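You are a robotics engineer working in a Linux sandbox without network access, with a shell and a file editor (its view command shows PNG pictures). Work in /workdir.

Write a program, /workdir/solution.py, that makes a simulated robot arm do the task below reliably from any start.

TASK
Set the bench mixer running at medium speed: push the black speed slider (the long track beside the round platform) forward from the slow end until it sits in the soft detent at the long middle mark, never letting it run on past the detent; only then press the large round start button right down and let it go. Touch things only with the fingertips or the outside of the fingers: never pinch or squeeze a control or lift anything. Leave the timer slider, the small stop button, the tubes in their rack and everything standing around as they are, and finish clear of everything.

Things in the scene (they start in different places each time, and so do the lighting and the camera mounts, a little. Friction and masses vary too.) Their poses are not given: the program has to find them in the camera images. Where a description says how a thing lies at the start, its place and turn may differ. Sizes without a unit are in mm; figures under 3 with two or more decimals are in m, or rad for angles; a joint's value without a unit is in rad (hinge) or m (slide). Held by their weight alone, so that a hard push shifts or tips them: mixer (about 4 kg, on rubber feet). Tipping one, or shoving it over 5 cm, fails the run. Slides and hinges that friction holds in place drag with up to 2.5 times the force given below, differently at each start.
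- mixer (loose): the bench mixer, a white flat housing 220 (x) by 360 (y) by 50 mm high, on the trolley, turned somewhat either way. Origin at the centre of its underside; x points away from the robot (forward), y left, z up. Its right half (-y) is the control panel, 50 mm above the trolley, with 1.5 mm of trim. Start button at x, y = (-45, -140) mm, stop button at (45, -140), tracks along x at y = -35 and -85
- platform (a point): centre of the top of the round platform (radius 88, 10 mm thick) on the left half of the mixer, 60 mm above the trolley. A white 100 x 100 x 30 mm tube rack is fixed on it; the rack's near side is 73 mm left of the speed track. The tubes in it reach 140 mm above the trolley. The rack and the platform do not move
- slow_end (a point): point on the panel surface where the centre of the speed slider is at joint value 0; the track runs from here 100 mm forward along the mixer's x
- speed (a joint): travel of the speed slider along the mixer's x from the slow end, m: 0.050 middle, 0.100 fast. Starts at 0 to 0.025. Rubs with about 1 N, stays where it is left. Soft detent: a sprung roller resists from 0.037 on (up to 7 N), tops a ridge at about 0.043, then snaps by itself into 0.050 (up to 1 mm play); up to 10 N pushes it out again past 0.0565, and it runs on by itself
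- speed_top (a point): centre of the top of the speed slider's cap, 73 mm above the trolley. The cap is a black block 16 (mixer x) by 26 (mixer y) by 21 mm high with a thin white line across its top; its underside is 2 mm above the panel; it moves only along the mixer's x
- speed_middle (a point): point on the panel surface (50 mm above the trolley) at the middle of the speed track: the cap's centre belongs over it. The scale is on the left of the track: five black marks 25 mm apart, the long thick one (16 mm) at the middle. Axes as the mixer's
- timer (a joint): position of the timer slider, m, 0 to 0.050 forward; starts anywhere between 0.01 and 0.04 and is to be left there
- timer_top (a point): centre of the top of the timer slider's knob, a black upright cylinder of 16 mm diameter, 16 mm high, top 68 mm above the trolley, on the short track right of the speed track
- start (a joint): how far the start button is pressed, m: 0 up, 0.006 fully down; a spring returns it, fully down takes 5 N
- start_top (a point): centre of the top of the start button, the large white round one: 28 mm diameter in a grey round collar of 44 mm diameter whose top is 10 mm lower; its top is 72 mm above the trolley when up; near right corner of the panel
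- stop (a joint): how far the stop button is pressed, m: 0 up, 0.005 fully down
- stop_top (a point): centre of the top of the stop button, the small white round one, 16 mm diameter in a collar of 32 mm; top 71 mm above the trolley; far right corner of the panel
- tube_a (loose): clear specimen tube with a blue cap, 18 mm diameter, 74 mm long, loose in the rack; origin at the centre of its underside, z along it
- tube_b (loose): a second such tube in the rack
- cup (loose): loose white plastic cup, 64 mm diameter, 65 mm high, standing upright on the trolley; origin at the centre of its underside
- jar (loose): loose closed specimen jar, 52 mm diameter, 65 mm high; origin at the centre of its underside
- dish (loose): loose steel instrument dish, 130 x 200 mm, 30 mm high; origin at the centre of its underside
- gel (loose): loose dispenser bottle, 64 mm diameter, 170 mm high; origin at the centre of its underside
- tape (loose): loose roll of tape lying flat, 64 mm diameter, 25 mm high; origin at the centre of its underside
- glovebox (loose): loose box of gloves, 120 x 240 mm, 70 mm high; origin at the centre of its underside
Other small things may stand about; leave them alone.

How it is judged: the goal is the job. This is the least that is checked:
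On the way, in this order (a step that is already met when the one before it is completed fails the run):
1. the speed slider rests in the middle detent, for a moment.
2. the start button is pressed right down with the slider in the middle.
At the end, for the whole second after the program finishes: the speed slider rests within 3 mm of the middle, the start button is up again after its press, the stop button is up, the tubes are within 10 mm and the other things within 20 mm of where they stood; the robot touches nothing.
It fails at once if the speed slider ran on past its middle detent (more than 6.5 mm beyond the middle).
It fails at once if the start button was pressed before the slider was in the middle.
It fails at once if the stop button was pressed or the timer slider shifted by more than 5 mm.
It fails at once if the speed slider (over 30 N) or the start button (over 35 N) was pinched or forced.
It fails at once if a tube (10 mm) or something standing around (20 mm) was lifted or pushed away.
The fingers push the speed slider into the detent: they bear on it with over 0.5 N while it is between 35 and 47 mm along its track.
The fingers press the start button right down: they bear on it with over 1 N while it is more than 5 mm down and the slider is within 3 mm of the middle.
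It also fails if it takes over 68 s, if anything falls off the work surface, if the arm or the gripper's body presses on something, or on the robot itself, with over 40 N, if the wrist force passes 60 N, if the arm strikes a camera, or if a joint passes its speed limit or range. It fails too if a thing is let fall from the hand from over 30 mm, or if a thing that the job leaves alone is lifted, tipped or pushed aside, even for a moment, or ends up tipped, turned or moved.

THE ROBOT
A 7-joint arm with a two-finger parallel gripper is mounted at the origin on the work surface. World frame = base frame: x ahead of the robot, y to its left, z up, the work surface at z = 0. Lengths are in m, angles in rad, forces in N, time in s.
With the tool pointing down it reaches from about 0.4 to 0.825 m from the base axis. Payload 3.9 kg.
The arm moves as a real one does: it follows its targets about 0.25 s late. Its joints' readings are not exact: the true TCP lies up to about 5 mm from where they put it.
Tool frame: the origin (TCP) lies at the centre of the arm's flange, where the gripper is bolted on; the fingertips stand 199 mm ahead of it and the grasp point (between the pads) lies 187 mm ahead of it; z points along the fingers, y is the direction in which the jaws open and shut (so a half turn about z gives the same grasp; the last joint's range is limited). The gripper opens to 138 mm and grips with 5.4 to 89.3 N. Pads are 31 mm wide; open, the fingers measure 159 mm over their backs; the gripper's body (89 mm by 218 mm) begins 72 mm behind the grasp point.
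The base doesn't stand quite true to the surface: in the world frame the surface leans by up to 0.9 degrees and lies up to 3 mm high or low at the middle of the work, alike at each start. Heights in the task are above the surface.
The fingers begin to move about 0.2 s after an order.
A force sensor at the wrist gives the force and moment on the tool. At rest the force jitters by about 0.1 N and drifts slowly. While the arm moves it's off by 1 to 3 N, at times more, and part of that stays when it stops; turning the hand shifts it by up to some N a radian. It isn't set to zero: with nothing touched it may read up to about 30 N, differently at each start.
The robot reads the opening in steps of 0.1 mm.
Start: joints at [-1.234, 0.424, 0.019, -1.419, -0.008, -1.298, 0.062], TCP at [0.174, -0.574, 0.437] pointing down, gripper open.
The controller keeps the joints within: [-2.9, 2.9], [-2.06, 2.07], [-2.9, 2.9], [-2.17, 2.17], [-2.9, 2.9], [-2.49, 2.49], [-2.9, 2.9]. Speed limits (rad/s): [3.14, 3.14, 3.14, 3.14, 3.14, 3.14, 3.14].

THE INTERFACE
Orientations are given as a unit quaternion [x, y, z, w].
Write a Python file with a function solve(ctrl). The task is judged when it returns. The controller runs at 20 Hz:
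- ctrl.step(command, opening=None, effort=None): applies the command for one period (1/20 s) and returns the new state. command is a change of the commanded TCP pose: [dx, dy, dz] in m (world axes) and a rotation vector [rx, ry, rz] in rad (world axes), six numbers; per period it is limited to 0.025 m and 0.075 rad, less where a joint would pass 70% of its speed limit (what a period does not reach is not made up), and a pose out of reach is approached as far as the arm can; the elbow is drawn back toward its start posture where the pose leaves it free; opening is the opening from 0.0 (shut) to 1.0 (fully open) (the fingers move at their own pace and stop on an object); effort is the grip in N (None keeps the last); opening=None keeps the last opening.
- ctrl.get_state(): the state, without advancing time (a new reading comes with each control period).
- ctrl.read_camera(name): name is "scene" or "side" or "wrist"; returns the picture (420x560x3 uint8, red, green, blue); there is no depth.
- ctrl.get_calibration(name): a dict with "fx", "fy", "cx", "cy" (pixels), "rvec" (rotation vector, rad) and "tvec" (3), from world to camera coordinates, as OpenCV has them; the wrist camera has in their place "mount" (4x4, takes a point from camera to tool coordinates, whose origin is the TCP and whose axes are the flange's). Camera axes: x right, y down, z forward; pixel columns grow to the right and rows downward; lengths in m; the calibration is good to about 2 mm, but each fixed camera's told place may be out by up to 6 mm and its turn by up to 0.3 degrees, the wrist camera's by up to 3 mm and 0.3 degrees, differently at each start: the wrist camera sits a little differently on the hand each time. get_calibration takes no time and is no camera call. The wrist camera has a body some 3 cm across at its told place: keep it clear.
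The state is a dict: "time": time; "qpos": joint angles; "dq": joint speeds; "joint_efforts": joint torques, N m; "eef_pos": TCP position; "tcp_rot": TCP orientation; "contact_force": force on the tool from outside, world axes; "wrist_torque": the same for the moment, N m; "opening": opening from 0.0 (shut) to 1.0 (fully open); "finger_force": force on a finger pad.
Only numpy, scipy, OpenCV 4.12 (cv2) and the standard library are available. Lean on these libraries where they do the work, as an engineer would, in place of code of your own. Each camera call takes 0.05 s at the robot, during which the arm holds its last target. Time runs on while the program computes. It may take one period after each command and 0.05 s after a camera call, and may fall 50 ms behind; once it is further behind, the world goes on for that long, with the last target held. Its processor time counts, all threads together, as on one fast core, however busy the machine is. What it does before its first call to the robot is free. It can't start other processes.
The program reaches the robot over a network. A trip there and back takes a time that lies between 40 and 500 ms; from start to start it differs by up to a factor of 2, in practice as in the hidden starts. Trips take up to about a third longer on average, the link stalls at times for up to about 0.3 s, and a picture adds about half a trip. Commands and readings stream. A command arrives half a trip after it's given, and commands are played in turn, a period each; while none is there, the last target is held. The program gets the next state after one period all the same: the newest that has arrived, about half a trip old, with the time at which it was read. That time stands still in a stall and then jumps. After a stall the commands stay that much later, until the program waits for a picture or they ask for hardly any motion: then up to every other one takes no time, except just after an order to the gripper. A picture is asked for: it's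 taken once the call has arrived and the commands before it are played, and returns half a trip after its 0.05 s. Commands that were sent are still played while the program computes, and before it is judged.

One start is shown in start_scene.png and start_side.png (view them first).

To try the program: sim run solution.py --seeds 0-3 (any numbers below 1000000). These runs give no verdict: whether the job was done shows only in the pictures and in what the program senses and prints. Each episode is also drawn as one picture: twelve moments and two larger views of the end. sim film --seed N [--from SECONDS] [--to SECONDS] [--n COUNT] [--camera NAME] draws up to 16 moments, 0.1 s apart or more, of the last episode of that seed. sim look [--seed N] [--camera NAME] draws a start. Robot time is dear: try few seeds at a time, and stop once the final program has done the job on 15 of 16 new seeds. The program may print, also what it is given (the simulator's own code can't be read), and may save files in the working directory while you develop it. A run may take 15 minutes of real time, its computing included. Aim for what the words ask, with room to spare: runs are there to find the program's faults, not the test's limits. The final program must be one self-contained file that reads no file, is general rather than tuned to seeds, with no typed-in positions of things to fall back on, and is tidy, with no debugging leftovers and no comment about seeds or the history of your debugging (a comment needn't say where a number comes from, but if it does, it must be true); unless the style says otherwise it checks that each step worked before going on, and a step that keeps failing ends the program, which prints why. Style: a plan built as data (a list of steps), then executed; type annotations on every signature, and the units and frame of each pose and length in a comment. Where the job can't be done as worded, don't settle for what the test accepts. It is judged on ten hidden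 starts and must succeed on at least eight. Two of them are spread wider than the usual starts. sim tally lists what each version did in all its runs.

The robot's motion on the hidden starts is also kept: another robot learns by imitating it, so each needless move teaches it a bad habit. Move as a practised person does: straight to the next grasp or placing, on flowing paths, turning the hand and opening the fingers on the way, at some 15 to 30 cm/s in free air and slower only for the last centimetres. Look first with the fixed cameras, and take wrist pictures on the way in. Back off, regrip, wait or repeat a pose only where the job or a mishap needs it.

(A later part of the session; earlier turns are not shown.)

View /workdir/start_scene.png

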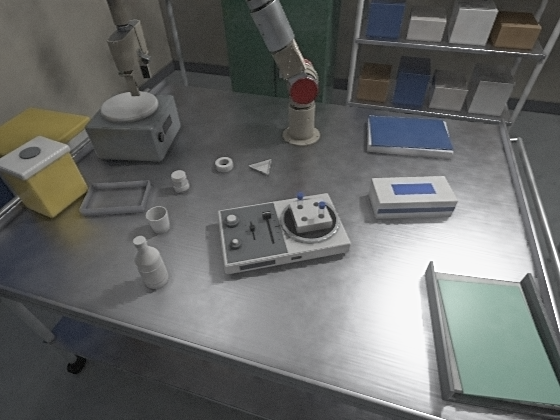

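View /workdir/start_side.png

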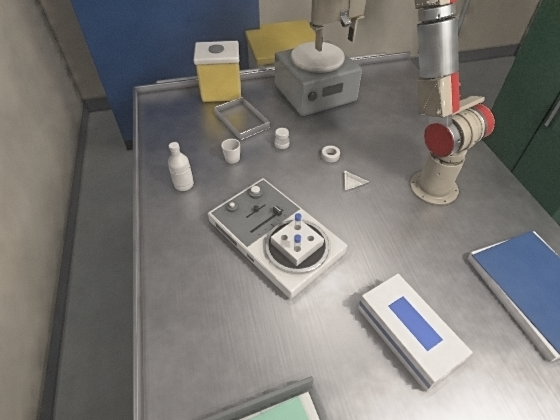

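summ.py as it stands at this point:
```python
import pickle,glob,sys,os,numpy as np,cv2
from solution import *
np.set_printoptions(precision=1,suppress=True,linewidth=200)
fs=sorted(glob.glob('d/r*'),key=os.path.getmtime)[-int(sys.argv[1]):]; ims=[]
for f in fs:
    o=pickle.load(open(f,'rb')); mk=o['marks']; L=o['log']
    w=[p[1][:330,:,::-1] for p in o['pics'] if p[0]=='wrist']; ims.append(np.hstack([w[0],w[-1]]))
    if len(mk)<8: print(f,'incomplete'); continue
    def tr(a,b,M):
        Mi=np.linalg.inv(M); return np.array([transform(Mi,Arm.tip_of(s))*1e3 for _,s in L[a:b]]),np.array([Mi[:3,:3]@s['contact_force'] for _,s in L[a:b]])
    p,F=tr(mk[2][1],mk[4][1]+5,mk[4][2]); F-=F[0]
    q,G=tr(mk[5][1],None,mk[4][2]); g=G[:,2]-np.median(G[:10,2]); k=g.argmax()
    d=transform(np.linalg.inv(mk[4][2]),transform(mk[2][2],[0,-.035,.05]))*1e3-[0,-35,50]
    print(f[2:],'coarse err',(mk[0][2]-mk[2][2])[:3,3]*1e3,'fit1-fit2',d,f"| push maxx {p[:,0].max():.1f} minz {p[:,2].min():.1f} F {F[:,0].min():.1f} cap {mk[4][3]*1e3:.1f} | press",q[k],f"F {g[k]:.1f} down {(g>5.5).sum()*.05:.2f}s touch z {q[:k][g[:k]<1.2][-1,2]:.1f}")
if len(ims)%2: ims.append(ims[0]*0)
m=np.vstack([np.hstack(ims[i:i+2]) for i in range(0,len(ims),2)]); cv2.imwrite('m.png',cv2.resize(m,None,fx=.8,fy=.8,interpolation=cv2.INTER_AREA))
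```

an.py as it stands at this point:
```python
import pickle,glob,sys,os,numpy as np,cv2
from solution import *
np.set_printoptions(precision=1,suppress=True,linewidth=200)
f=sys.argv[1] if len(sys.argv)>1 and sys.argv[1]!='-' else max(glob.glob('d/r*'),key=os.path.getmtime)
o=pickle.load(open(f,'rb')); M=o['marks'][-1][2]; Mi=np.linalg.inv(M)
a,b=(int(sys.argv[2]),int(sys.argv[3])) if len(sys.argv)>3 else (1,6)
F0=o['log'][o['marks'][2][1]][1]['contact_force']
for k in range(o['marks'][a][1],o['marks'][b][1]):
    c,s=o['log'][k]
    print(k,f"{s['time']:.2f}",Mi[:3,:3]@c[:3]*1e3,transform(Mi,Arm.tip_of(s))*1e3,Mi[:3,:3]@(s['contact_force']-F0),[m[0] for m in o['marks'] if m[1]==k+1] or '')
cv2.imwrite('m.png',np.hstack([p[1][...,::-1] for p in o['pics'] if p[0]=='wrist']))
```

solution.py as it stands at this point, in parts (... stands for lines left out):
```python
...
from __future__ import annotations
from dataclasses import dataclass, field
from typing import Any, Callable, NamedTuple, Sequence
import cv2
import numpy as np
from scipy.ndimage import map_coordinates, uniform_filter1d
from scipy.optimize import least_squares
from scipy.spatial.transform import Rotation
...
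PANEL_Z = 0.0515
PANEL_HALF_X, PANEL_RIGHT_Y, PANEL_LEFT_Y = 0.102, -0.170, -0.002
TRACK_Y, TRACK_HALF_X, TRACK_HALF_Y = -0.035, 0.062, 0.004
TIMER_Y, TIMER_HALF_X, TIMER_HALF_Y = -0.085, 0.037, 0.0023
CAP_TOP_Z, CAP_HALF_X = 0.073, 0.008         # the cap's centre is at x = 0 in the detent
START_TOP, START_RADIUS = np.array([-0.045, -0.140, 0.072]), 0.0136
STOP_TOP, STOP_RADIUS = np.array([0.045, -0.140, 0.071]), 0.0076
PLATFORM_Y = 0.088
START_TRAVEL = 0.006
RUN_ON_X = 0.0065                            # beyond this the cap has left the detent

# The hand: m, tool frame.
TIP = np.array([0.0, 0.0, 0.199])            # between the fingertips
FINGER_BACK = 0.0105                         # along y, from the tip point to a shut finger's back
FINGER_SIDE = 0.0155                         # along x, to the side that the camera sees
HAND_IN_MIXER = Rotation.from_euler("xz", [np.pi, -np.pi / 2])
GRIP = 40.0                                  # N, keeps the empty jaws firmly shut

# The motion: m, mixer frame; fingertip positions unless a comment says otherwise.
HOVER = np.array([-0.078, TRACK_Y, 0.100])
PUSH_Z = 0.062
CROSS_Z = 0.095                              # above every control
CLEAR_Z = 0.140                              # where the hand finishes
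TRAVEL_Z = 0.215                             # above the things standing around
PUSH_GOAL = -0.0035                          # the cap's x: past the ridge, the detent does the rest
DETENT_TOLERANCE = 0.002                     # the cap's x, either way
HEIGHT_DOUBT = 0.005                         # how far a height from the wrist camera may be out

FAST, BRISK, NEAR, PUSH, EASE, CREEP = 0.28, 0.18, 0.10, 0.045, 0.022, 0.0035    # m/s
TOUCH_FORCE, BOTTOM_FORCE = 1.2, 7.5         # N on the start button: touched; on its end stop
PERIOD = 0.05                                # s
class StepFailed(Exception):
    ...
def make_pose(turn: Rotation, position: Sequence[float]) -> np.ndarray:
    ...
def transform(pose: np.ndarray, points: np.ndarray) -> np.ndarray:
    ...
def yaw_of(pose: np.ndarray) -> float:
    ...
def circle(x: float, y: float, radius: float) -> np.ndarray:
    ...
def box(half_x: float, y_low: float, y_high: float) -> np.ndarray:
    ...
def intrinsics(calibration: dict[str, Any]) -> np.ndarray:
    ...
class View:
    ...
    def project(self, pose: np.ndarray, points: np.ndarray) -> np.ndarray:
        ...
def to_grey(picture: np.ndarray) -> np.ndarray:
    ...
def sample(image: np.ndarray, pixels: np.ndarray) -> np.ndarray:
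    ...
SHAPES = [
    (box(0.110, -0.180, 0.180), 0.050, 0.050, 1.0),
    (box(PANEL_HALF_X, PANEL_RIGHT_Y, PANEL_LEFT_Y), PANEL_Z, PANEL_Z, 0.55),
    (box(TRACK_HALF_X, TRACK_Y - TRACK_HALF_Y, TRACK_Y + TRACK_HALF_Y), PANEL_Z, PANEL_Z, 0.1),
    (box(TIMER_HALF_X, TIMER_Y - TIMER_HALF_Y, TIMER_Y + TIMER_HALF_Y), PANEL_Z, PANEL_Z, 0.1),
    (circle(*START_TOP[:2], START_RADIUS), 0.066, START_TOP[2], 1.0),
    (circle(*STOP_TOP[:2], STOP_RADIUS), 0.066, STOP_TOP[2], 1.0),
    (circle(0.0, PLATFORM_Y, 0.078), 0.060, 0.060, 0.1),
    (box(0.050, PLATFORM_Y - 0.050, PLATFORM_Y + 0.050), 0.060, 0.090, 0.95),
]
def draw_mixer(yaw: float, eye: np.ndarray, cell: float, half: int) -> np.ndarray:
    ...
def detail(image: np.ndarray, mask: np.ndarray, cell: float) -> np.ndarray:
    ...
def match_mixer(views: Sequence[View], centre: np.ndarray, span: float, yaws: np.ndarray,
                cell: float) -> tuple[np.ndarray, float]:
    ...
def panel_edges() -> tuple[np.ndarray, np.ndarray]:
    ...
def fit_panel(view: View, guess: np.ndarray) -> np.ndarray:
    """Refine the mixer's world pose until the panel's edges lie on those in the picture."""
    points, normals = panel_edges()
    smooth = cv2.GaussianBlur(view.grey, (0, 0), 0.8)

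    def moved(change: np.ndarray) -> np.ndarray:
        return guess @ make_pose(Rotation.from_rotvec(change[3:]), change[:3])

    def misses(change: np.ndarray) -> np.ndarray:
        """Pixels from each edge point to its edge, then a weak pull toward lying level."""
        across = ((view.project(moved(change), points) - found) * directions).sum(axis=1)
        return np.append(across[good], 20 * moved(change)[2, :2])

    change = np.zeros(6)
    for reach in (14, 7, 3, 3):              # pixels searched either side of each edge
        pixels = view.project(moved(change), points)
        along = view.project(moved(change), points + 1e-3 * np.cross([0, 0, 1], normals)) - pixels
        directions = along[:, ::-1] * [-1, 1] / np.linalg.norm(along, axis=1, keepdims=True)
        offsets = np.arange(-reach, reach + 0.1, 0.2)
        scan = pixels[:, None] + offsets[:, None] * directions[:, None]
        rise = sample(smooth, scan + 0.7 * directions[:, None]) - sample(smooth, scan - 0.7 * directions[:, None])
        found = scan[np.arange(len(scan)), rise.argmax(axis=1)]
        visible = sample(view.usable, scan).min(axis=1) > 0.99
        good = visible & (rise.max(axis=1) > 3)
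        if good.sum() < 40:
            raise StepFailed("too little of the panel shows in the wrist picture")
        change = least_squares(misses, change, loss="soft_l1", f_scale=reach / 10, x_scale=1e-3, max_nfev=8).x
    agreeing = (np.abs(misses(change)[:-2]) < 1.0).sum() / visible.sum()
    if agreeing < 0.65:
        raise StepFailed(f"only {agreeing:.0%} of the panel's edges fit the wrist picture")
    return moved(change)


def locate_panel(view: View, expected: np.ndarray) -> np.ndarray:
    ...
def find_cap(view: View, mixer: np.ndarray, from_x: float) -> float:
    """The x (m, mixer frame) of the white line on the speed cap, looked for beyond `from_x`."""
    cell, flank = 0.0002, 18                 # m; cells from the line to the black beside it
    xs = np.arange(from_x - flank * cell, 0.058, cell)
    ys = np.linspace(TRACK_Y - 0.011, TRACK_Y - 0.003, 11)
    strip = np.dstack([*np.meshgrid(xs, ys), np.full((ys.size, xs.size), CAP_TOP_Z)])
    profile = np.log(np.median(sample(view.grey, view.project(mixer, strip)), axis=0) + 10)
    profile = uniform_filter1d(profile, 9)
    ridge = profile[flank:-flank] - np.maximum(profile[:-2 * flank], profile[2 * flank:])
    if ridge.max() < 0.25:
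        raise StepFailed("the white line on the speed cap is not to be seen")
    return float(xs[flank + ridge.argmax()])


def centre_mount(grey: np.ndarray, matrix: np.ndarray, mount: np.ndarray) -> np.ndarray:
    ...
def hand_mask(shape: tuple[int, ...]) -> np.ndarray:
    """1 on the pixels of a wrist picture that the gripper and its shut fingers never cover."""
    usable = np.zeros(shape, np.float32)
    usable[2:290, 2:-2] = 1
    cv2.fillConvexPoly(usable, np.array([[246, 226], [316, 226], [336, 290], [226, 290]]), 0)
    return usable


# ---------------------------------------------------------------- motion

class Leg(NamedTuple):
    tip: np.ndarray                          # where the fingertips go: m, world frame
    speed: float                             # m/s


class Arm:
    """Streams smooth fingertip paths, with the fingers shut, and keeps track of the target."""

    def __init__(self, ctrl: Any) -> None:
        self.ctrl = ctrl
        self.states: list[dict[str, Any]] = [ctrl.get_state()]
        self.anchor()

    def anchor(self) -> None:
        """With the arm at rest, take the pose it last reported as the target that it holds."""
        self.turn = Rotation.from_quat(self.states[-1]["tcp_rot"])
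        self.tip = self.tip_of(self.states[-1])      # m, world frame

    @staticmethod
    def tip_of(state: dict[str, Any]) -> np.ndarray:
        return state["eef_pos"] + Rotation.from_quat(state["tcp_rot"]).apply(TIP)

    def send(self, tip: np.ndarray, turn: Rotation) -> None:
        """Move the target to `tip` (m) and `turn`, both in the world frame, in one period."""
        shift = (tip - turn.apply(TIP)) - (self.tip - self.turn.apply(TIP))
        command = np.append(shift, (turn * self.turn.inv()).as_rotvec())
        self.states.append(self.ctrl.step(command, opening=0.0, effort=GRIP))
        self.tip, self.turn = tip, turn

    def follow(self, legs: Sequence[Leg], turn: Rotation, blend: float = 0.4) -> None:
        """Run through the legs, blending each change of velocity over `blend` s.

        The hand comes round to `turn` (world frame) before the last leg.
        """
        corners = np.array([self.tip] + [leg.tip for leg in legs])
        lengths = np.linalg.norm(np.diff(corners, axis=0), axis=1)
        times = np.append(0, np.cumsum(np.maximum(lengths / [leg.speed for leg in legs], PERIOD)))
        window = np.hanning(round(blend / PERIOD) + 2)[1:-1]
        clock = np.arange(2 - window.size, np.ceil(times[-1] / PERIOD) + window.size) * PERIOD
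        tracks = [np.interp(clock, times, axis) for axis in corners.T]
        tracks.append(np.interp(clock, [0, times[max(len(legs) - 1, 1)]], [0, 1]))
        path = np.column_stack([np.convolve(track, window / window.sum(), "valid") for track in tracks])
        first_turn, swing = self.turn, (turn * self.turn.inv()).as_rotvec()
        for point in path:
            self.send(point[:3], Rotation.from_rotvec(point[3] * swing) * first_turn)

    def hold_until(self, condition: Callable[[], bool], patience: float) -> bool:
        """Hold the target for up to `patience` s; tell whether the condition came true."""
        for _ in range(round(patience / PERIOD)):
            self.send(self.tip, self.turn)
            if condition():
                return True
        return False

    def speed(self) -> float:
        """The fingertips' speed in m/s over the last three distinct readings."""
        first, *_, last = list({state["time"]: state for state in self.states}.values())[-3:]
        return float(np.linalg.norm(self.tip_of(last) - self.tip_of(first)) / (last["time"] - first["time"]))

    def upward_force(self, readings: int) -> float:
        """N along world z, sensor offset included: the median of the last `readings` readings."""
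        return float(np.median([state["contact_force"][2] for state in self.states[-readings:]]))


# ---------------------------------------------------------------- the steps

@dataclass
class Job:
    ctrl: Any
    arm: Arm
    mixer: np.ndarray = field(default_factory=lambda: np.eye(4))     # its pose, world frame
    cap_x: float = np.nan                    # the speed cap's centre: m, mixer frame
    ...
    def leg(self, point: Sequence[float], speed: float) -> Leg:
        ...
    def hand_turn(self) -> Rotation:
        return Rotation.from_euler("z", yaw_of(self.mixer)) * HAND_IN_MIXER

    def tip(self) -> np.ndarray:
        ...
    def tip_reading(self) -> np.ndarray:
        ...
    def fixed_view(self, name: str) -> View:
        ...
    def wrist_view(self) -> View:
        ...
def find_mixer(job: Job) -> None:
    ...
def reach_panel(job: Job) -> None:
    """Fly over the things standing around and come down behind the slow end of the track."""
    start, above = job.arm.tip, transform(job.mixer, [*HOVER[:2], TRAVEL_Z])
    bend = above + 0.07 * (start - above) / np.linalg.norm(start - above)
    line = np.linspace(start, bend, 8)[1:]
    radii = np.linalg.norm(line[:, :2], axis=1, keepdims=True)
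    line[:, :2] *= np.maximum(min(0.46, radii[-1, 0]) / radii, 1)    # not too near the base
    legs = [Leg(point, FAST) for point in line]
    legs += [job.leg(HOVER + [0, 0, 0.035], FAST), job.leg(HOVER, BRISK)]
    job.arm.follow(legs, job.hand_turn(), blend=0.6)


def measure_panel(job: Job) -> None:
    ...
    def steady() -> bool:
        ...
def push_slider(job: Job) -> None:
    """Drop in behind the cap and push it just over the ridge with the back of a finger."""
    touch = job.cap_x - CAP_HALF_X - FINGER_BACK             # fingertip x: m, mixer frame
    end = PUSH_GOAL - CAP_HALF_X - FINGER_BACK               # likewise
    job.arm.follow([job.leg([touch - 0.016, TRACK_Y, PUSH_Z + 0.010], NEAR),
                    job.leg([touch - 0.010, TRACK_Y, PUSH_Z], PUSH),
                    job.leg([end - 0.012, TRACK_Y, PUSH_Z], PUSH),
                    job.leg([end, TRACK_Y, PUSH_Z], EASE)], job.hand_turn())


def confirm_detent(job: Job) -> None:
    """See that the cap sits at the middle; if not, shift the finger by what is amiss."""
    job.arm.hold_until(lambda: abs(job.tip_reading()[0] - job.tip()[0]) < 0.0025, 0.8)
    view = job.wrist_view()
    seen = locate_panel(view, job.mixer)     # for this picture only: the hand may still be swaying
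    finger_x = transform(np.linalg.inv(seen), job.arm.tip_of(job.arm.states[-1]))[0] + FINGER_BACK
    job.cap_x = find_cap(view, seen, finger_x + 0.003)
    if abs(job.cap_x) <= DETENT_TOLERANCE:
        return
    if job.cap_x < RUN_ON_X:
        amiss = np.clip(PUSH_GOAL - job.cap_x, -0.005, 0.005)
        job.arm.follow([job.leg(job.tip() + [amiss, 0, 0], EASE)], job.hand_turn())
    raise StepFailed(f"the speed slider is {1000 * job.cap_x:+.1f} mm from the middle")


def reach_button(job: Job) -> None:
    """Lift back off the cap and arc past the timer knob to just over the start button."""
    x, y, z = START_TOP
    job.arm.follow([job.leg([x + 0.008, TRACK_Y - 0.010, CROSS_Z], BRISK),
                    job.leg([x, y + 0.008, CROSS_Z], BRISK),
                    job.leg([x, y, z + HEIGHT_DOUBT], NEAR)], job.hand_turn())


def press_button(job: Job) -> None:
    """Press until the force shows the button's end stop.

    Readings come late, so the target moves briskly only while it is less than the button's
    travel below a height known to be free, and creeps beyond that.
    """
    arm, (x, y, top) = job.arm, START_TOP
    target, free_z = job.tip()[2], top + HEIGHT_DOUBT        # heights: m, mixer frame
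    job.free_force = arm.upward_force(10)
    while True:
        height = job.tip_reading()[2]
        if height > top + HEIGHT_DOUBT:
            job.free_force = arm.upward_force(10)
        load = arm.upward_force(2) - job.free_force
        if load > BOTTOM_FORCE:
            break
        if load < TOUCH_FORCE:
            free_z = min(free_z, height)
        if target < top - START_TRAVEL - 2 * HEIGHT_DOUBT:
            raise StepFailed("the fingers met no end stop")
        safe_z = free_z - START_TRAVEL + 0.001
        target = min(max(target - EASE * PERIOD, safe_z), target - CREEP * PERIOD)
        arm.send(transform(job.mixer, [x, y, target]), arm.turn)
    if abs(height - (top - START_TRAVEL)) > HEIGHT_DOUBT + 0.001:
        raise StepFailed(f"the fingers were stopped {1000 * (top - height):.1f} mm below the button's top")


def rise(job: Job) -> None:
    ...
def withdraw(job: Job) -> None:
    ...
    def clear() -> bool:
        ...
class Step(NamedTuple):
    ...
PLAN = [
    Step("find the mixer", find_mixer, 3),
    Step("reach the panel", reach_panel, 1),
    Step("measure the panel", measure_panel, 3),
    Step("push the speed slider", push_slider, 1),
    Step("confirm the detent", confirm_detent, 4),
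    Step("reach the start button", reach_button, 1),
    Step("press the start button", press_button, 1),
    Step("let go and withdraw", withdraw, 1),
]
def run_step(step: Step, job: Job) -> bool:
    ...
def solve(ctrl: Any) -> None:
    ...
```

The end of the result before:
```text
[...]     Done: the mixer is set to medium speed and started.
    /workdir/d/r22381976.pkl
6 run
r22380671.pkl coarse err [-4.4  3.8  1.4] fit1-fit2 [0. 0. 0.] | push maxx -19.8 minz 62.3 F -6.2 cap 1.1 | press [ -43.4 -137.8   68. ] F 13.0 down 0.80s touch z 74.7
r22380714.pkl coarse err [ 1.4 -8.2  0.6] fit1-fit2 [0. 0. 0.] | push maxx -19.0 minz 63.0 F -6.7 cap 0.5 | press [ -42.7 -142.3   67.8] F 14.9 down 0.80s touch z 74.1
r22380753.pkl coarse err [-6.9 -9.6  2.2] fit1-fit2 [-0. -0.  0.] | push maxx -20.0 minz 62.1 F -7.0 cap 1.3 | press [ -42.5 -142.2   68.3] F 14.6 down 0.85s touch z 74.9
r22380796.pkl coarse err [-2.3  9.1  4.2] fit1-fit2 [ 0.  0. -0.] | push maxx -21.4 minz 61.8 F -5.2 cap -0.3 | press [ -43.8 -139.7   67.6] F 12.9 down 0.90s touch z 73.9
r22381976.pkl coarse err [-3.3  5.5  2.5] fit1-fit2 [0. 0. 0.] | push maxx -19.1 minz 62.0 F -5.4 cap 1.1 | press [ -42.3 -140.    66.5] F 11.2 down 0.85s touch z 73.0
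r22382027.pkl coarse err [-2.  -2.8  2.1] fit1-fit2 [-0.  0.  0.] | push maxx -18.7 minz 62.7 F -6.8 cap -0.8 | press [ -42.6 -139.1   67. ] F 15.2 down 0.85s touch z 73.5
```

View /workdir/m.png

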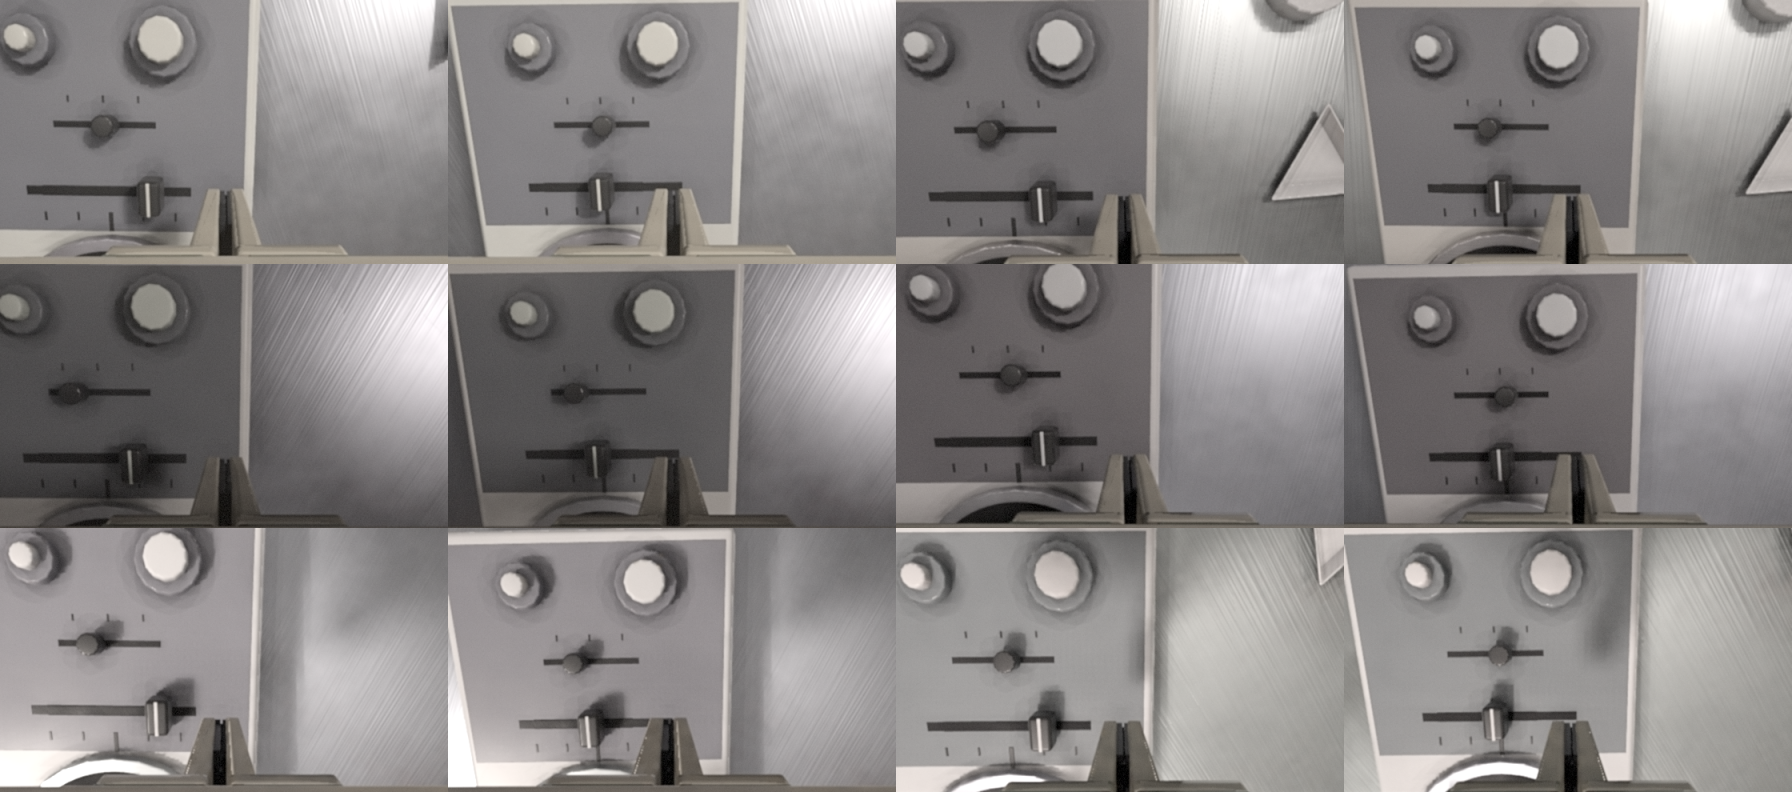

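```bash
cd /workdir; cat > marg.py <<'E'
import pickle,glob,os,sys,numpy as np,cv2,inspect
import solution as S
from solution import *
np.set_printoptions(precision=1,suppress=True,linewidth=200)
D={}
exec(inspect.getsource(find_cap).replace("    if ridge.max()","    D['ridge']=ridge.max(); r2=ridge.copy(); k=ridge.argmax(); r2[max(k-10,0):k+11]=-9; D['r2']=r2.max()\n    if ridge.max()"),{**S.__dict__,'D':D},L:={}); fc=L['find_cap']
exec(inspect.getsource(fit_panel).replace("    if agreeing","    D['ag']=agreeing; D['n']=good.sum()\n    if agreeing"),{**S.__dict__,'D':D},L); S.fit_panel=L['fit_panel']
rows=[]
def timer(v,X):
    xs=np.arange(-.03,.03,.00025); P=np.dstack([*np.meshgrid(xs,[-.091,-.090,-.079,-.08]),np.full((4,xs.size),.068)]); p=sample(v.grey,v.project(X,P))[2:].mean(0)
    return xs[uniform_filter1d(p,44).argmin()]*1e3
for f in sorted(glob.glob('d/r*'),key=os.path.getmtime)[-int(sys.argv[1]):]:
    o=pickle.load(open(f,'rb')); out=f[2:]; r=[]
    for i,pic in enumerate([p for p in o['pics'] if p[0]=='wrist']):
        g=to_grey(pic[1]);K=intrinsics(o['cal']['wrist']);m=centre_mount(g,K,o['cal']['wrist']['mount']); st=pic[3]; M=o['marks'][2 if i else 0][2]
        v=View(g,hand_mask(g.shape),K,make_pose(Rotation.from_quat(st['tcp_rot']),st['eef_pos'])@m)
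        X=locate_panel(v,M); tip=transform(np.linalg.inv(X),Arm.tip_of(st)); c=fc(v,X,max(-.053,tip[0]+.0135))
        out+=f" | dy {1e3*(m-o['cal']['wrist']['mount'])[1,3]:.1f} ag {D['ag']:.2f} cap {c*1e3:5.1f} rdg {D['ridge']:.2f}/{D['r2']:.2f}"+(f" tip {tip*1e3}" if i==1 else f" T {timer(v,X):.1f}")
        if i<2:
            P=np.dstack([*np.meshgrid(c+np.arange(-100,100)*.00015,-.035+np.arange(-120,120)*.00015),np.full((240,200),.073)]); r.append(sample(g,v.project(X,P)))
    print(out); rows.append(np.vstack(r))
cv2.imwrite('z.png',np.vstack([np.hstack((rows+[rows[0]*0]*8)[i:i+8]) for i in range(0,len(rows),8)]))
E
python3 marg.py 11
```

View /workdir/z.png

```text
r22344607.pkl | dy -1.9 ag 0.83 cap -42.0 rdg 0.97/0.07 T -11.0 | dy -2.0 ag 0.83 cap   0.6 rdg 0.90/0.06 tip [-20.7 -34.8  60.8]
r22359515.pkl | dy -0.1 ag 0.93 cap -32.0 rdg 1.03/0.12 T 11.3 | dy -0.2 ag 0.88 cap   0.3 rdg 0.93/0.02 tip [-20.6 -34.3  62.9]
r22359595.pkl | dy -1.9 ag 0.85 cap -25.4 rdg 0.83/0.02 T -11.2 | dy -2.2 ag 0.93 cap  -0.4 rdg 0.70/0.02 tip [-20.3 -33.6  61.9]
r22359634.pkl | dy -0.3 ag 0.88 cap -50.2 rdg 0.67/0.08 T 3.0 | dy 0.3 ag 0.85 cap   0.7 rdg 0.68/0.12 tip [-18.  -41.4  63.1]
r22359641.pkl | dy -1.3 ag 0.89 cap -42.8 rdg 1.04/0.21 T 12.0 | dy -1.3 ag 0.87 cap  -0.2 rdg 0.92/0.03 tip [-20.7 -32.   63.1]
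r22380671.pkl | dy 0.0 ag 0.91 cap -34.0 rdg 0.92/0.08 T -3.5 | dy 0.0 ag 0.85 cap   1.1 rdg 0.58/0.07 tip [-18.4 -38.6  63.9] | dy 0.0 ag 0.94 cap   1.0 rdg 0.91/0.05 T -2.5
r22380714.pkl | dy -1.2 ag 0.92 cap -27.2 rdg 1.06/0.05 T 6.5 | dy -1.1 ag 0.89 cap   0.5 rdg 0.97/0.01 tip [-20.4 -34.5  63.8] | dy -0.4 ag 0.95 cap   0.9 rdg 1.04/0.05 T 7.5
r22380753.pkl | dy 0.3 ag 0.83 cap -24.6 rdg 1.05/0.14 T 15.3 | dy 0.6 ag 0.89 cap   1.3 rdg 0.87/0.04 tip [-17.6 -34.1  62.8] | dy 0.6 ag 0.96 cap   1.1 rdg 1.06/0.08 T 15.5
r22380796.pkl | dy -2.9 ag 0.92 cap -25.6 rdg 1.07/0.06 T -5.7 | dy -2.8 ag 0.84 cap  -0.3 rdg 0.78/0.01 tip [-20.6 -37.9  62.8] | dy -2.9 ag 0.97 cap   0.3 rdg 1.01/0.05 T -4.2
r22381976.pkl | dy 2.3 ag 0.82 cap -36.2 rdg 0.65/0.05 T 5.5 | dy 2.3 ag 0.86 cap   1.1 rdg 0.67/0.17 tip [-18.6 -32.8  62.4] | dy 3.0 ag 0.96 cap   0.6 rdg 0.52/0.13 T 5.3
r22382027.pkl | dy 0.4 ag 0.93 cap -27.8 rdg 0.63/0.01 T -6.5 | dy 0.2 ag 0.80 cap  -0.8 rdg 0.49/0.01 tip [-19.5 -35.9  62.5] | dy 0.4 ag 0.94 cap   0.7 rdg 0.66/0.03 T -6.2
[ WARN:0@1.769] global loadsave.cpp:1063 imwrite_ Unsupported depth image for selected encoder is fallbacked to CV_8U.
```

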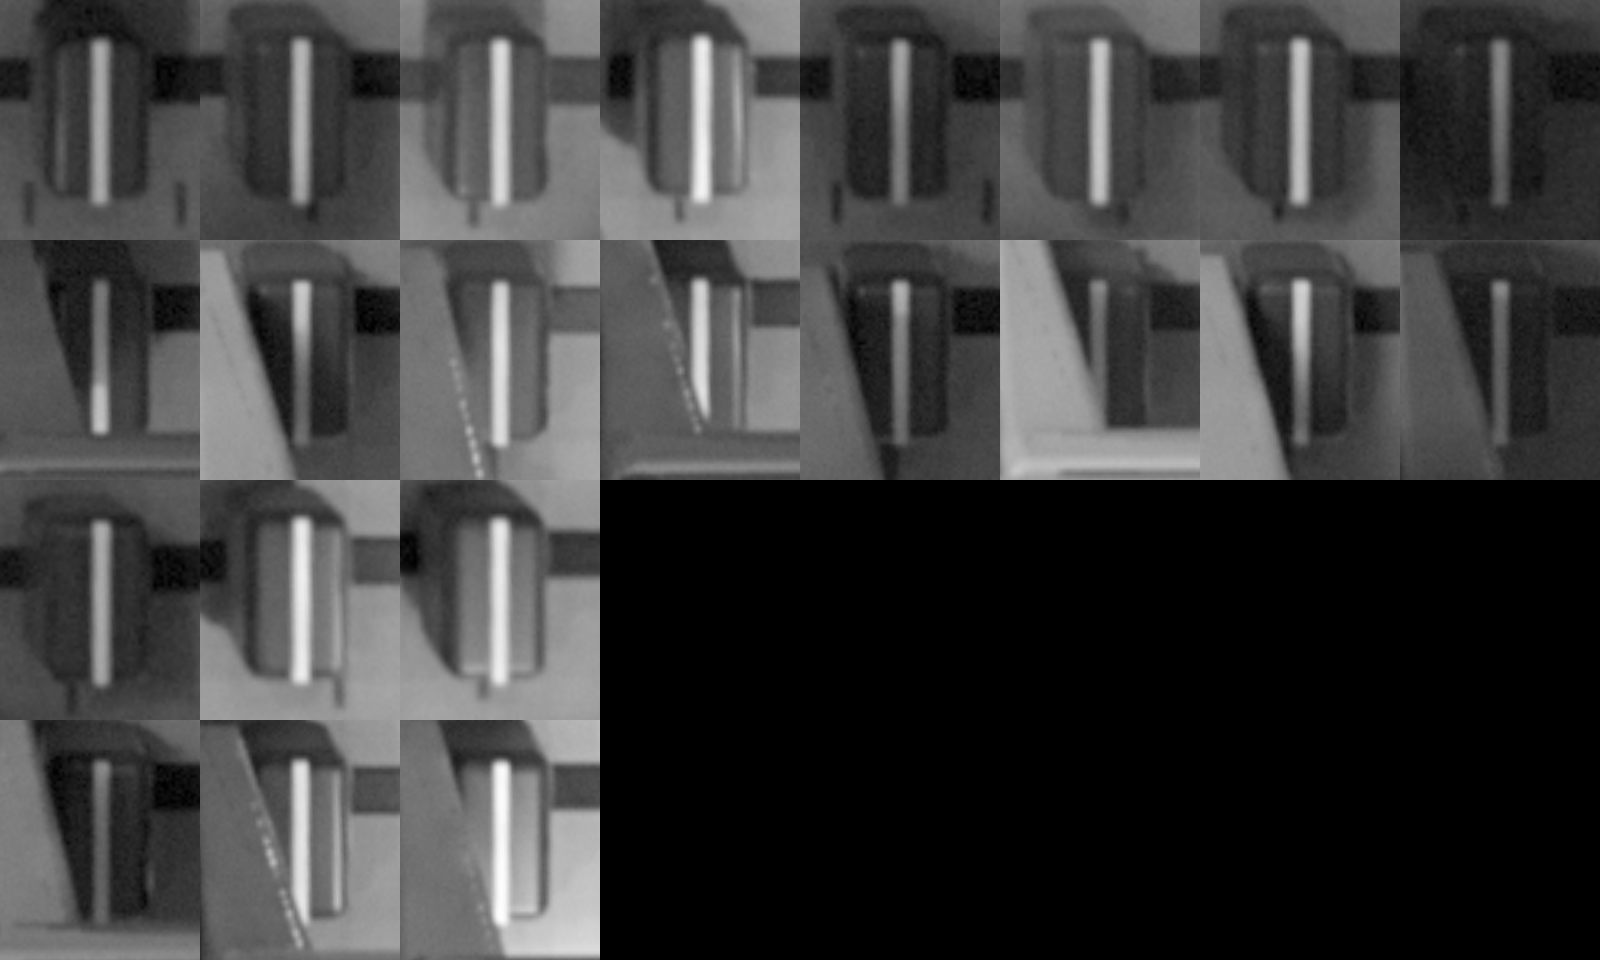

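```bash
cd /workdir; python3 - <<'E'
s=open('solution.py').read()
def rep(a,b):
    global s
    assert s.count(a)==1,a
    s=s.replace(a,b)
rep("PUSH_GOAL = -0.0035                          # the cap's x: past the ridge, the detent does the rest","PUSH_GOAL = -0.005                           # the cap's x: past the ridge, the detent does the rest")
rep("0.0002, 18 ","0.0002, 14 ")
rep("TRACK_Y - 0.011, TRACK_Y - 0.003, 11","TRACK_Y - 0.0115, TRACK_Y - 0.006, 9")
rep("np.clip(PUSH_GOAL - job.cap_x, -0.005, 0.005)","np.clip(-DETENT_TOLERANCE - job.cap_x, -0.005, 0.005)")
open('solution.py','w').write(s)
import pickle,glob,numpy as np
np.set_printoptions(precision=2,suppress=True,linewidth=200)
for f in glob.glob('d/r*'):
    L=pickle.load(open(f,'rb'))['log']; q=np.array([s['qpos'] for _,s in L]); p=np.array([s['eef_pos'] for _,s in L]); k=q[:,3].argmin()
    print(q.min(0),q.max(0),'r,z at min q4',np.hypot(*p[k,:2]).round(3),p[k,2].round(3),'rmin',np.hypot(*p[:,:2].T).min().round(3))
E
python3 marg.py 11 2>/dev/null| cut -c1-150
cat solution.py devtail.py | sed 's/^PUSH_GOAL = -0.005/PUSH_GOAL = -0.015/' > dev.py; sim run dev.py --seeds 118; python3 summ.py 1
```

```text
[-1.24  0.15  0.   -1.82 -0.11 -1.29  0.07] [ 0.14  0.66  0.23 -1.42  0.01 -0.92  2.03] r,z at min q4 0.459 0.43 rmin 0.458
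[-1.24  0.14 -0.02 -1.92 -0.08 -1.29  0.07] [-0.05  0.52  0.2  -1.42  0.01 -0.81  1.44] r,z at min q4 0.489 0.306 rmin 0.456
[-1.24  0.21 -0.01 -1.74 -0.06 -1.29  0.07] [-0.04  0.64  0.14 -1.42  0.01 -0.9   2.08] r,z at min q4 0.491 0.43 rmin 0.489
[-1.24  0.15 -0.04 -1.88 -0.07 -1.29  0.07] [ 0.02  0.53  0.18 -1.42  0.02 -0.82  2.03] r,z at min q4 0.506 0.305 rmin 0.457
[-1.24  0.05 -0.03 -2.06 -0.08 -1.29  0.07] [ 0.08  0.48  0.27 -1.42  0.02 -0.76  1.21] r,z at min q4 0.437 0.308 rmin 0.414
[-1.24  0.13  0.02 -1.84 -0.14 -1.29  0.07] [ 0.3   0.65  0.29 -1.42 -0.01 -0.94  1.87] r,z at min q4 0.456 0.429 rmin 0.455
[-1.24  0.06 -0.05 -2.06 -0.07 -1.29  0.07] [ 0.01  0.43  0.23 -1.42  0.03 -0.76  1.5 ] r,z at min q4 0.436 0.308 rmin 0.416
[-1.24  0.15  0.01 -1.82 -0.1  -1.29  0.07] [ 0.01  0.61  0.23 -1.42 -0.   -0.85  1.22] r,z at min q4 0.533 0.305 rmin 0.464
[-1.24  0.1  -0.05 -1.98 -0.09 -1.29  0.07] [ 0.15  0.47  0.27 -1.42  0.02 -0.79  1.74] r,z at min q4 0.471 0.308 rmin 0.435
[-1.24  0.15 -0.06 -1.93 -0.05 -1.29  0.07] [-0.03  0.5   0.15 -1.42  0.03 -0.79  2.16] r,z at min q4 0.491 0.267 rmin 0.457
[-1.24  0.14 -0.05 -1.89 -0.09 -1.29  0.07] [ 0.23  0.55  0.25 -1.42  0.03 -0.81  2.31] r,z at min q4 0.506 0.265 rmin 0.455
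r22344607.pkl | dy -1.9 ag 0.83 cap -42.2 rdg 0.99/0.14 T -11.0 | dy -2.0 ag 0.83 cap   0.6 rdg 0.99/0.05 tip [-20.7 -34.8  60.8]
r22359515.pkl | dy -0.1 ag 0.93 cap -31.8 rdg 1.03/0.15 T 11.3 | dy -0.2 ag 0.88 cap   0.5 rdg 0.94/0.01 tip [-20.6 -34.3  62.9]
r22359595.pkl | dy -1.9 ag 0.85 cap -25.4 rdg 0.87/0.05 T -11.2 | dy -2.2 ag 0.93 cap  -0.4 rdg 0.74/0.01 tip [-20.3 -33.6  61.9]
r22359634.pkl | dy -0.3 ag 0.88 cap -50.0 rdg 0.71/0.16 T 3.0 | dy 0.3 ag 0.85 cap   0.7 rdg 0.74/0.23 tip [-18.  -41.4  63.1]
r22359641.pkl | dy -1.3 ag 0.89 cap -42.8 rdg 1.02/0.21 T 12.0 | dy -1.3 ag 0.87 cap  -0.2 rdg 1.01/0.02 tip [-20.7 -32.   63.1]
r22380671.pkl | dy 0.0 ag 0.91 cap -34.2 rdg 0.90/0.13 T -3.5 | dy 0.0 ag 0.85 cap   0.7 rdg 0.69/0.06 tip [-18.4 -38.6  63.9] | dy 0.0 ag 0.94 cap   
r22380714.pkl | dy -1.2 ag 0.92 cap -27.2 rdg 1.05/0.08 T 6.5 | dy -1.1 ag 0.89 cap   0.7 rdg 0.99/0.02 tip [-20.4 -34.5  63.8] | dy -0.4 ag 0.95 cap 
r22380753.pkl | dy 0.3 ag 0.83 cap -24.6 rdg 1.04/0.14 T 15.3 | dy 0.6 ag 0.89 cap   1.3 rdg 0.91/0.01 tip [-17.6 -34.1  62.8] | dy 0.6 ag 0.96 cap   
r22380796.pkl | dy -2.9 ag 0.92 cap -25.4 rdg 1.09/0.07 T -5.7 | dy -2.8 ag 0.84 cap  -0.3 rdg 0.86/0.06 tip [-20.6 -37.9  62.8] | dy -2.9 ag 0.97 cap
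r22381976.pkl | dy 2.3 ag 0.82 cap -36.0 rdg 0.69/0.17 T 5.5 | dy 2.3 ag 0.86 cap   1.1 rdg 0.73/0.26 tip [-18.6 -32.8  62.4] | dy 3.0 ag 0.96 cap   0
r22382027.pkl | dy 0.4 ag 0.93 cap -27.8 rdg 0.68/0.02 T -6.5 | dy 0.2 ag 0.80 cap  -0.8 rdg 0.54/0.01 tip [-19.5 -35.9  62.5] | dy 0.4 ag 0.94 cap   
seed 118: ran (19.7 s, 0.33 s of it while the program computed)
  peaks (forces smoothed over 0.04 s; joint_speed as a share of its limit): {'wrist_N': 16.92, 'joint_speed': 0.3}
  printed:
       0.88 find the mixer     mixer [488.  75.   0.] yaw -10.5 cap nan tip [-188.  -695.7  231.8]
       4.18 reach the panel    mixer [488.  75.   0.] yaw -10.5 cap nan tip [-78. -35. 100.]
       5.72 measure the panel  mixer [488.4  80.6  -2.9] yaw -9.6 cap -44.4 tip [-82.4 -39.  108.4]
       7.88 push the speed sli mixer [488.4  80.6  -2.9] yaw -9.6 cap -44.4 tip [-33.5 -35.   62. ]
    confirm the detent, try 1 of 4: the speed slider is -13.8 mm from the middle
    confirm the detent, try 2 of 4: the speed slider is -12.0 mm from the middle
    confirm the detent, try 3 of 4: the speed slider is -4.7 mm from the middle
      12.38 confirm the detent mixer [488.4  80.6  -2.9] yaw -9.6 cap -0.9 tip [-20.8 -35.   62. ]
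      13.62 reach the start bu mixer [488.4  80.6  -2.9] yaw -9.6 cap -0.9 tip [ -45. -140.   77.]
      15.28 press the start bu mixer [488.4  80.6  -2.9] yaw -9.6 cap -0.9 tip [ -45.  -140.    66.6]
      16.32 let go and withdra mixer [488.4  80.6  -2.9] yaw -9.6 cap -0.9 tip [ -45. -140.  140.]
      18.27 after              mixer [488.4  80.6  -2.9] yaw -9.6 cap -0.9 tip [-58. -35. 120.]
    Done: the mixer is set to medium speed and started.
    /workdir/d/r22389652.pkl
seed 118 drawn, picture: /workdir/pics/film_15_118.png
1 run
r22389652.pkl coarse err [-0.4 -5.6  2.9] fit1-fit2 [0. 0. 0.] | push maxx -20.3 minz 61.3 F -3.8 cap -0.9 | press [ -43.7 -139.8   68.9] F 17.5 down 0.85s touch z 76.0
```

```bash
cd /workdir; sed -i 's/if i==1 else/if i>=1 else/' marg.py; python3 marg.py 1 2>/dev/null | tr '|' '\n'; python3 an.py - 3 4 | cut -c1-90; sim film --seed 118 --from 10.2 --to 11.7 --n 16 --camera wrist
```

```text
r22389652.pkl 
 dy 0.6 ag 0.91 cap -44.4 rdg 0.92/0.10 T 7.3 
 dy 0.4 ag 0.89 cap -13.8 rdg 0.97/0.10 tip [-32.5 -33.1  62.6] 
 dy 0.4 ag 0.85 cap -12.0 rdg 0.99/0.13 tip [-30.5 -34.2  61.5] 
 dy 0.4 ag 0.87 cap  -4.7 rdg 0.91/0.03 tip [-24.8 -33.7  62.2] 
 dy 0.0 ag 0.85 cap  -0.9 rdg 0.84/0.07 tip [-22.8 -33.8  62.2] 
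 dy 0.6 ag 0.89 cap  -0.1 rdg 0.96/0.14 tip [-58.  -34.  121.5]
129 7.93 [0. 0. 0.] [-39.2 -35.1  62.3] [-3.8 -2.1  0.5] 
130 7.98 [0. 0. 0.] [-38.  -35.1  62.2] [-1.8 -0.2  0.4] 
131 8.02 [0. 0. 0.] [-37.6 -35.1  62.1] [-2.  -0.1 -0.2] 
132 8.08 [0. 0. 0.] [-35.9 -35.1  62.3] [-2.5 -0.8 -0.2] 
133 8.67 [ 0.  0. -0.] [-33.  -34.8  62.2] [-0.1  0.  -0.4] 
134 8.72 [0.1 0.  0. ] [-32.7 -34.7  62.2] [ 0.1  0.1 -0.3] 
135 8.76 [ 0.3 -0.   0. ] [-32.4 -34.6  62.4] [0.1 0.2 0. ] 
136 8.80 [ 0.6  0.  -0. ] [-32.4 -34.5  62.4] [ 0.   0.3 -0.1] 
137 8.86 [ 0.8 -0.   0. ] [-32.5 -34.6  62.4] [-0.   0.2 -0.4] 
138 8.91 [0.9 0.  0. ] [-32.4 -34.6  62.4] [ 0.1  0.2 -0.4] 
139 8.96 [ 0.9  0.  -0. ] [-32.5 -34.6  62.4] [ 0.   0.1 -0.2] 
140 9.01 [0.7 0.  0. ] [-32.6 -34.7  62.3] [-0.2  0.2 -0.5] 
141 9.07 [ 0.4 -0.   0. ] [-32.7 -34.7  62.3] [ 0.1  0.4 -0.3] 
142 9.11 [0.2 0.  0. ] [-32.8 -34.8  62.2] [-0.2  0.2 -0.1] 
143 9.15 [ 0.1  0.  -0. ] [-32.8 -34.8  62.2] [-0.1  0.1 -0.3] 
144 9.22 [0. 0. 0.] [-32.9 -34.9  62. ] [-0.5  0.2 -0.4] 
145 9.26 [0. 0. 0.] [-32.4 -34.9  62.1] [-0.   0.4 -0.4] 
146 9.32 [0. 0. 0.] [-31.5 -34.8  62.2] [ 0.5  0.3 -0.1] 
147 9.36 [0. 0. 0.] [-31.5 -35.   62.1] [-0.4  0.1 -0.3] 
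148 9.42 [0. 0. 0.] [-31. -35.  62.] [-2.8 -0.4  3.2] 
149 9.47 [0. 0. 0.] [-30.2 -34.9  62. ] [ 0.6  0.2 -0.5] 
150 10.04 [ 0.  0. -0.] [-28.1 -34.9  62.3] [-0.2  0.8 -2.5] 
151 10.09 [ 0.1 -0.   0. ] [-27.4 -34.5  62.5] [ 0.9  0.5 -1.8] 
152 10.12 [ 0.3 -0.   0. ] [-27.2 -34.6  62.6] [ 0.9  0.6 -3.1] 
153 10.19 [0.6 0.  0. ] [-27.5 -34.6  62.4] [-0.1 -0.4 -2.3] 
154 10.23 [ 0.8  0.  -0. ] [-26.6 -34.5  62.8] [ 1.2 -2.1 -0. ] 
155 10.29 [ 0.9 -0.   0. ] [-26.6 -34.3  62.8] [ 0.4 -0.   0. ] 
156 10.33 [ 0.9 -0.   0. ] [-26.9 -34.4  62.7] [-0.5 -0.2 -0.3] 
157 10.38 [0.7 0.  0. ] [-26.6 -34.3  62.8] [ 0.3 -0.   0.4] 
158 10.44 [0.4 0.  0. ] [-27.  -34.   62.7] [-0.8 -0.2  0.2] 
159 10.49 [ 0.2 -0.  -0. ] [-26.8 -34.   62.5] [-0.1 -0.1 -0.9] 
160 10.54 [0.1 0.  0. ] [-26.7 -34.3  62.4] [ 0.1  0.  -0.6] 
161 10.58 [ 0. -0.  0.] [-27.  -34.6  62.2] [-0.1 -0.5 -0.7] 
162 10.64 [0. 0. 0.] [-27.1 -34.8  61.9] [-0.3 -0.  -0.4] 
163 10.68 [0. 0. 0.] [-26.6 -34.8  61.9] [ 0.3 -0.4 -0.4] 
164 10.73 [0. 0. 0.] [-26.2 -34.9  62. ] [-1.9 -1.8  0.6] 
165 10.78 [0. 0. 0.] [-25.6 -34.9  62. ] [-0.2 -0.6 -0.4] 
166 11.32 [ 0. -0. -0.] [-22.7 -34.7  62.3] [-0.2  0.3  0.2] 
167 11.38 [0.1 0.  0. ] [-22.8 -34.7  62.3] [ 0.   0.3 -0.1] 
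168 11.42 [0.3 0.  0. ] [-22.8 -34.7  62.2] [0.1 0.3 0.1] 
169 11.46 [ 0.5  0.  -0. ] [-22.8 -34.7  62.2] [-0.1  0.3 -0.1] 
170 11.52 [ 0.5 -0.   0. ] [-22.9 -34.7  62.2] [ 0.   0.4 -0.1] 
171 11.57 [ 0.5  0.  -0. ] [-22.9 -34.8  62.2] [-0.1  0.2 -0.2] 
172 11.62 [ 0.4  0.  -0. ] [-22.9 -34.8  62.2] [-0.   0.2 -0. ] 
173 11.68 [ 0.2 -0.   0. ] [-22.9 -34.8  62.2] [-0.1  0.4 -0. ] 
174 11.72 [ 0.1  0.  -0. ] [-22.9 -34.8  62.2] [-0.   0.4 -0.2] 
175 11.78 [ 0. -0. -0.] [-23.  -34.8  62.1] [-0.1  0.5  0. ] 
176 11.82 [0. 0. 0.] [-23.1 -34.9  62. ] [ 0.   0.3 -0.2] ['confirm the detent']
picture: /workdir/pics/part_0_118.png
```

```bash
cd /workdir; python3 - <<'E'
s=open('solution.py').read()
def rep(a,b):
    global s
    assert s.count(a)==1,a
    s=s.replace(a,b)
rep("PUSH_GOAL = -0.005 ","PUSH_GOAL = -0.004 ")
rep('''GRIP = 40.0 ''','''INNER_REACH = 0.42                           # from the base axis: the wrist stays outside this
TIP_TO_WRIST = 0.28                          # roughly
MAX_LEAN = 0.24                              # rad
GRIP = 40.0 ''')
rep('''    cap_x: float = np.nan  ''','''    lean: float = 0.0                        # of the hand about the mixer's y, wrist forward: rad
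    cap_x: float = np.nan  ''')
rep('''        return Rotation.from_euler("z", yaw_of(self.mixer)) * HAND_IN_MIXER
''','''        """The tool's working orientation, world frame."""
        return Rotation.from_euler("yz", [self.lean, yaw_of(self.mixer)]) * HAND_IN_MIXER

    def pushing_x(self, cap_x: float) -> float:
        """The fingertips' x when a finger's back touches the cap at `cap_x`: m, mixer frame."""
        overhang = (CAP_TOP_Z - PUSH_Z) * np.tan(self.lean)
        return cap_x - CAP_HALF_X - FINGER_BACK / np.cos(self.lean) - overhang

    def pressing_point(self) -> np.ndarray:
        """The fingertips' place when their lowest edge touches the button: m, mixer frame."""
        return START_TOP + FINGER_BACK * np.array([-0.5 * self.lean / MAX_LEAN, 0, np.sin(self.lean)])
''')
rep('''slow end of the track."""
''','''slow end of the track.

    The hand leans only if the controls are too near the base to be reached upright.
    """
    nearest = np.linalg.norm(transform(job.mixer, [HOVER, START_TOP])[:, :2], axis=1).min()
    job.lean = float(np.clip((INNER_REACH - nearest) / TIP_TO_WRIST, 0, MAX_LEAN))
''')
rep('''    touch = job.cap_x - CAP_HALF_X - FINGER_BACK             # fingertip x: m, mixer frame
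    end = PUSH_GOAL - CAP_HALF_X - FINGER_BACK               # likewise
''','''    touch, end = job.pushing_x(job.cap_x), job.pushing_x(PUSH_GOAL)
''')
rep('''< 0.0025, 0.8)
''','''< 0.0025, 0.8)
    job.arm.hold(0.15)                       # the cap takes a moment to slide in
''')
rep('''    def hold_until(''','''    def hold(self, duration: float) -> None:
        """Hold the target for `duration` s."""
        for _ in range(round(duration / PERIOD)):
            self.send(self.tip, self.turn)

    def hold_until(''')
rep('''            self.send(self.tip, self.turn)
            if condition():''','''            self.hold(PERIOD)
            if condition():''')
rep("x, y, z = START_TOP\n","x, y, z = job.pressing_point()\n")
rep("job.arm, START_TOP\n","job.arm, job.pressing_point()\n")
open('solution.py','w').write(s)
E
cat > scan.py <<'E'
import pickle,glob,subprocess,os,numpy as np,cv2
from solution import *
cals=[pickle.load(open(f,'rb'))['cal'] for f in glob.glob('d/r*')]; R=[]
for s in range(200,420):
    n='side'; f=subprocess.run(['sim','look','--seed',str(s),'--camera',n],capture_output=True,text=True).stdout.split()[1]
    c=cals[0][n]; rv=np.mean([k[n]['rvec'] for k in cals],0); tv=np.mean([k[n]['tvec'] for k in cals],0)
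    g=to_grey(cv2.imread(f)[...,::-1].copy()); os.remove(f); v=View(g,np.ones_like(g),intrinsics(c),np.linalg.inv(make_pose(Rotation.from_rotvec(rv),tv)))
    a,s0=match_mixer([v],np.array([.62,0,0]),.4,np.radians(np.arange(-60,61,6)),.006)
    r=np.linalg.norm(transform(a,[HOVER,START_TOP])[:,:2],axis=1)
    R.append((s,*a[:2,3],np.degrees(yaw_of(a)),s0,r.min(),r.max()))
R=np.array(R); np.set_printoptions(precision=3,suppress=True); print(R.min(0),R.max(0)); print(R[R[:,5].argsort()[:8]]); print(R[R[:,6].argsort()[-3:]]); print(R[R[:,4].argsort()[:4]])
E
python3 scan.py
```

```text
[200.      0.44   -0.084 -42.      0.397   0.375   0.41 ] [419.      0.686   0.24   48.      0.787   0.656   0.764]
[[326.      0.452  -0.03   -6.      0.73    0.375   0.426]
 [294.      0.464   0.066   0.      0.686   0.387   0.425]
 [387.      0.446   0.066  24.      0.628   0.389   0.469]
 [286.      0.446   0.162   6.      0.697   0.391   0.416]
 [307.      0.47    0.048   0.      0.609   0.392   0.435]
 [200.      0.464   0.204 -12.      0.654   0.398   0.423]
 [352.      0.44    0.12   36.      0.642   0.4     0.486]
 [380.      0.464   0.12   12.      0.666   0.401   0.45 ]]
[[244.      0.578   0.174  42.      0.607   0.552   0.639]
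 [329.      0.584   0.156  42.      0.659   0.555   0.645]
 [303.      0.668  -0.054  48.      0.635   0.656   0.764]]
[[230.      0.626   0.066   6.      0.397   0.553   0.601]
 [325.      0.638   0.048   6.      0.448   0.564   0.615]
 [219.      0.584   0.102  24.      0.469   0.528   0.601]
 [332.      0.572   0.192  12.      0.47    0.523   0.559]]
```

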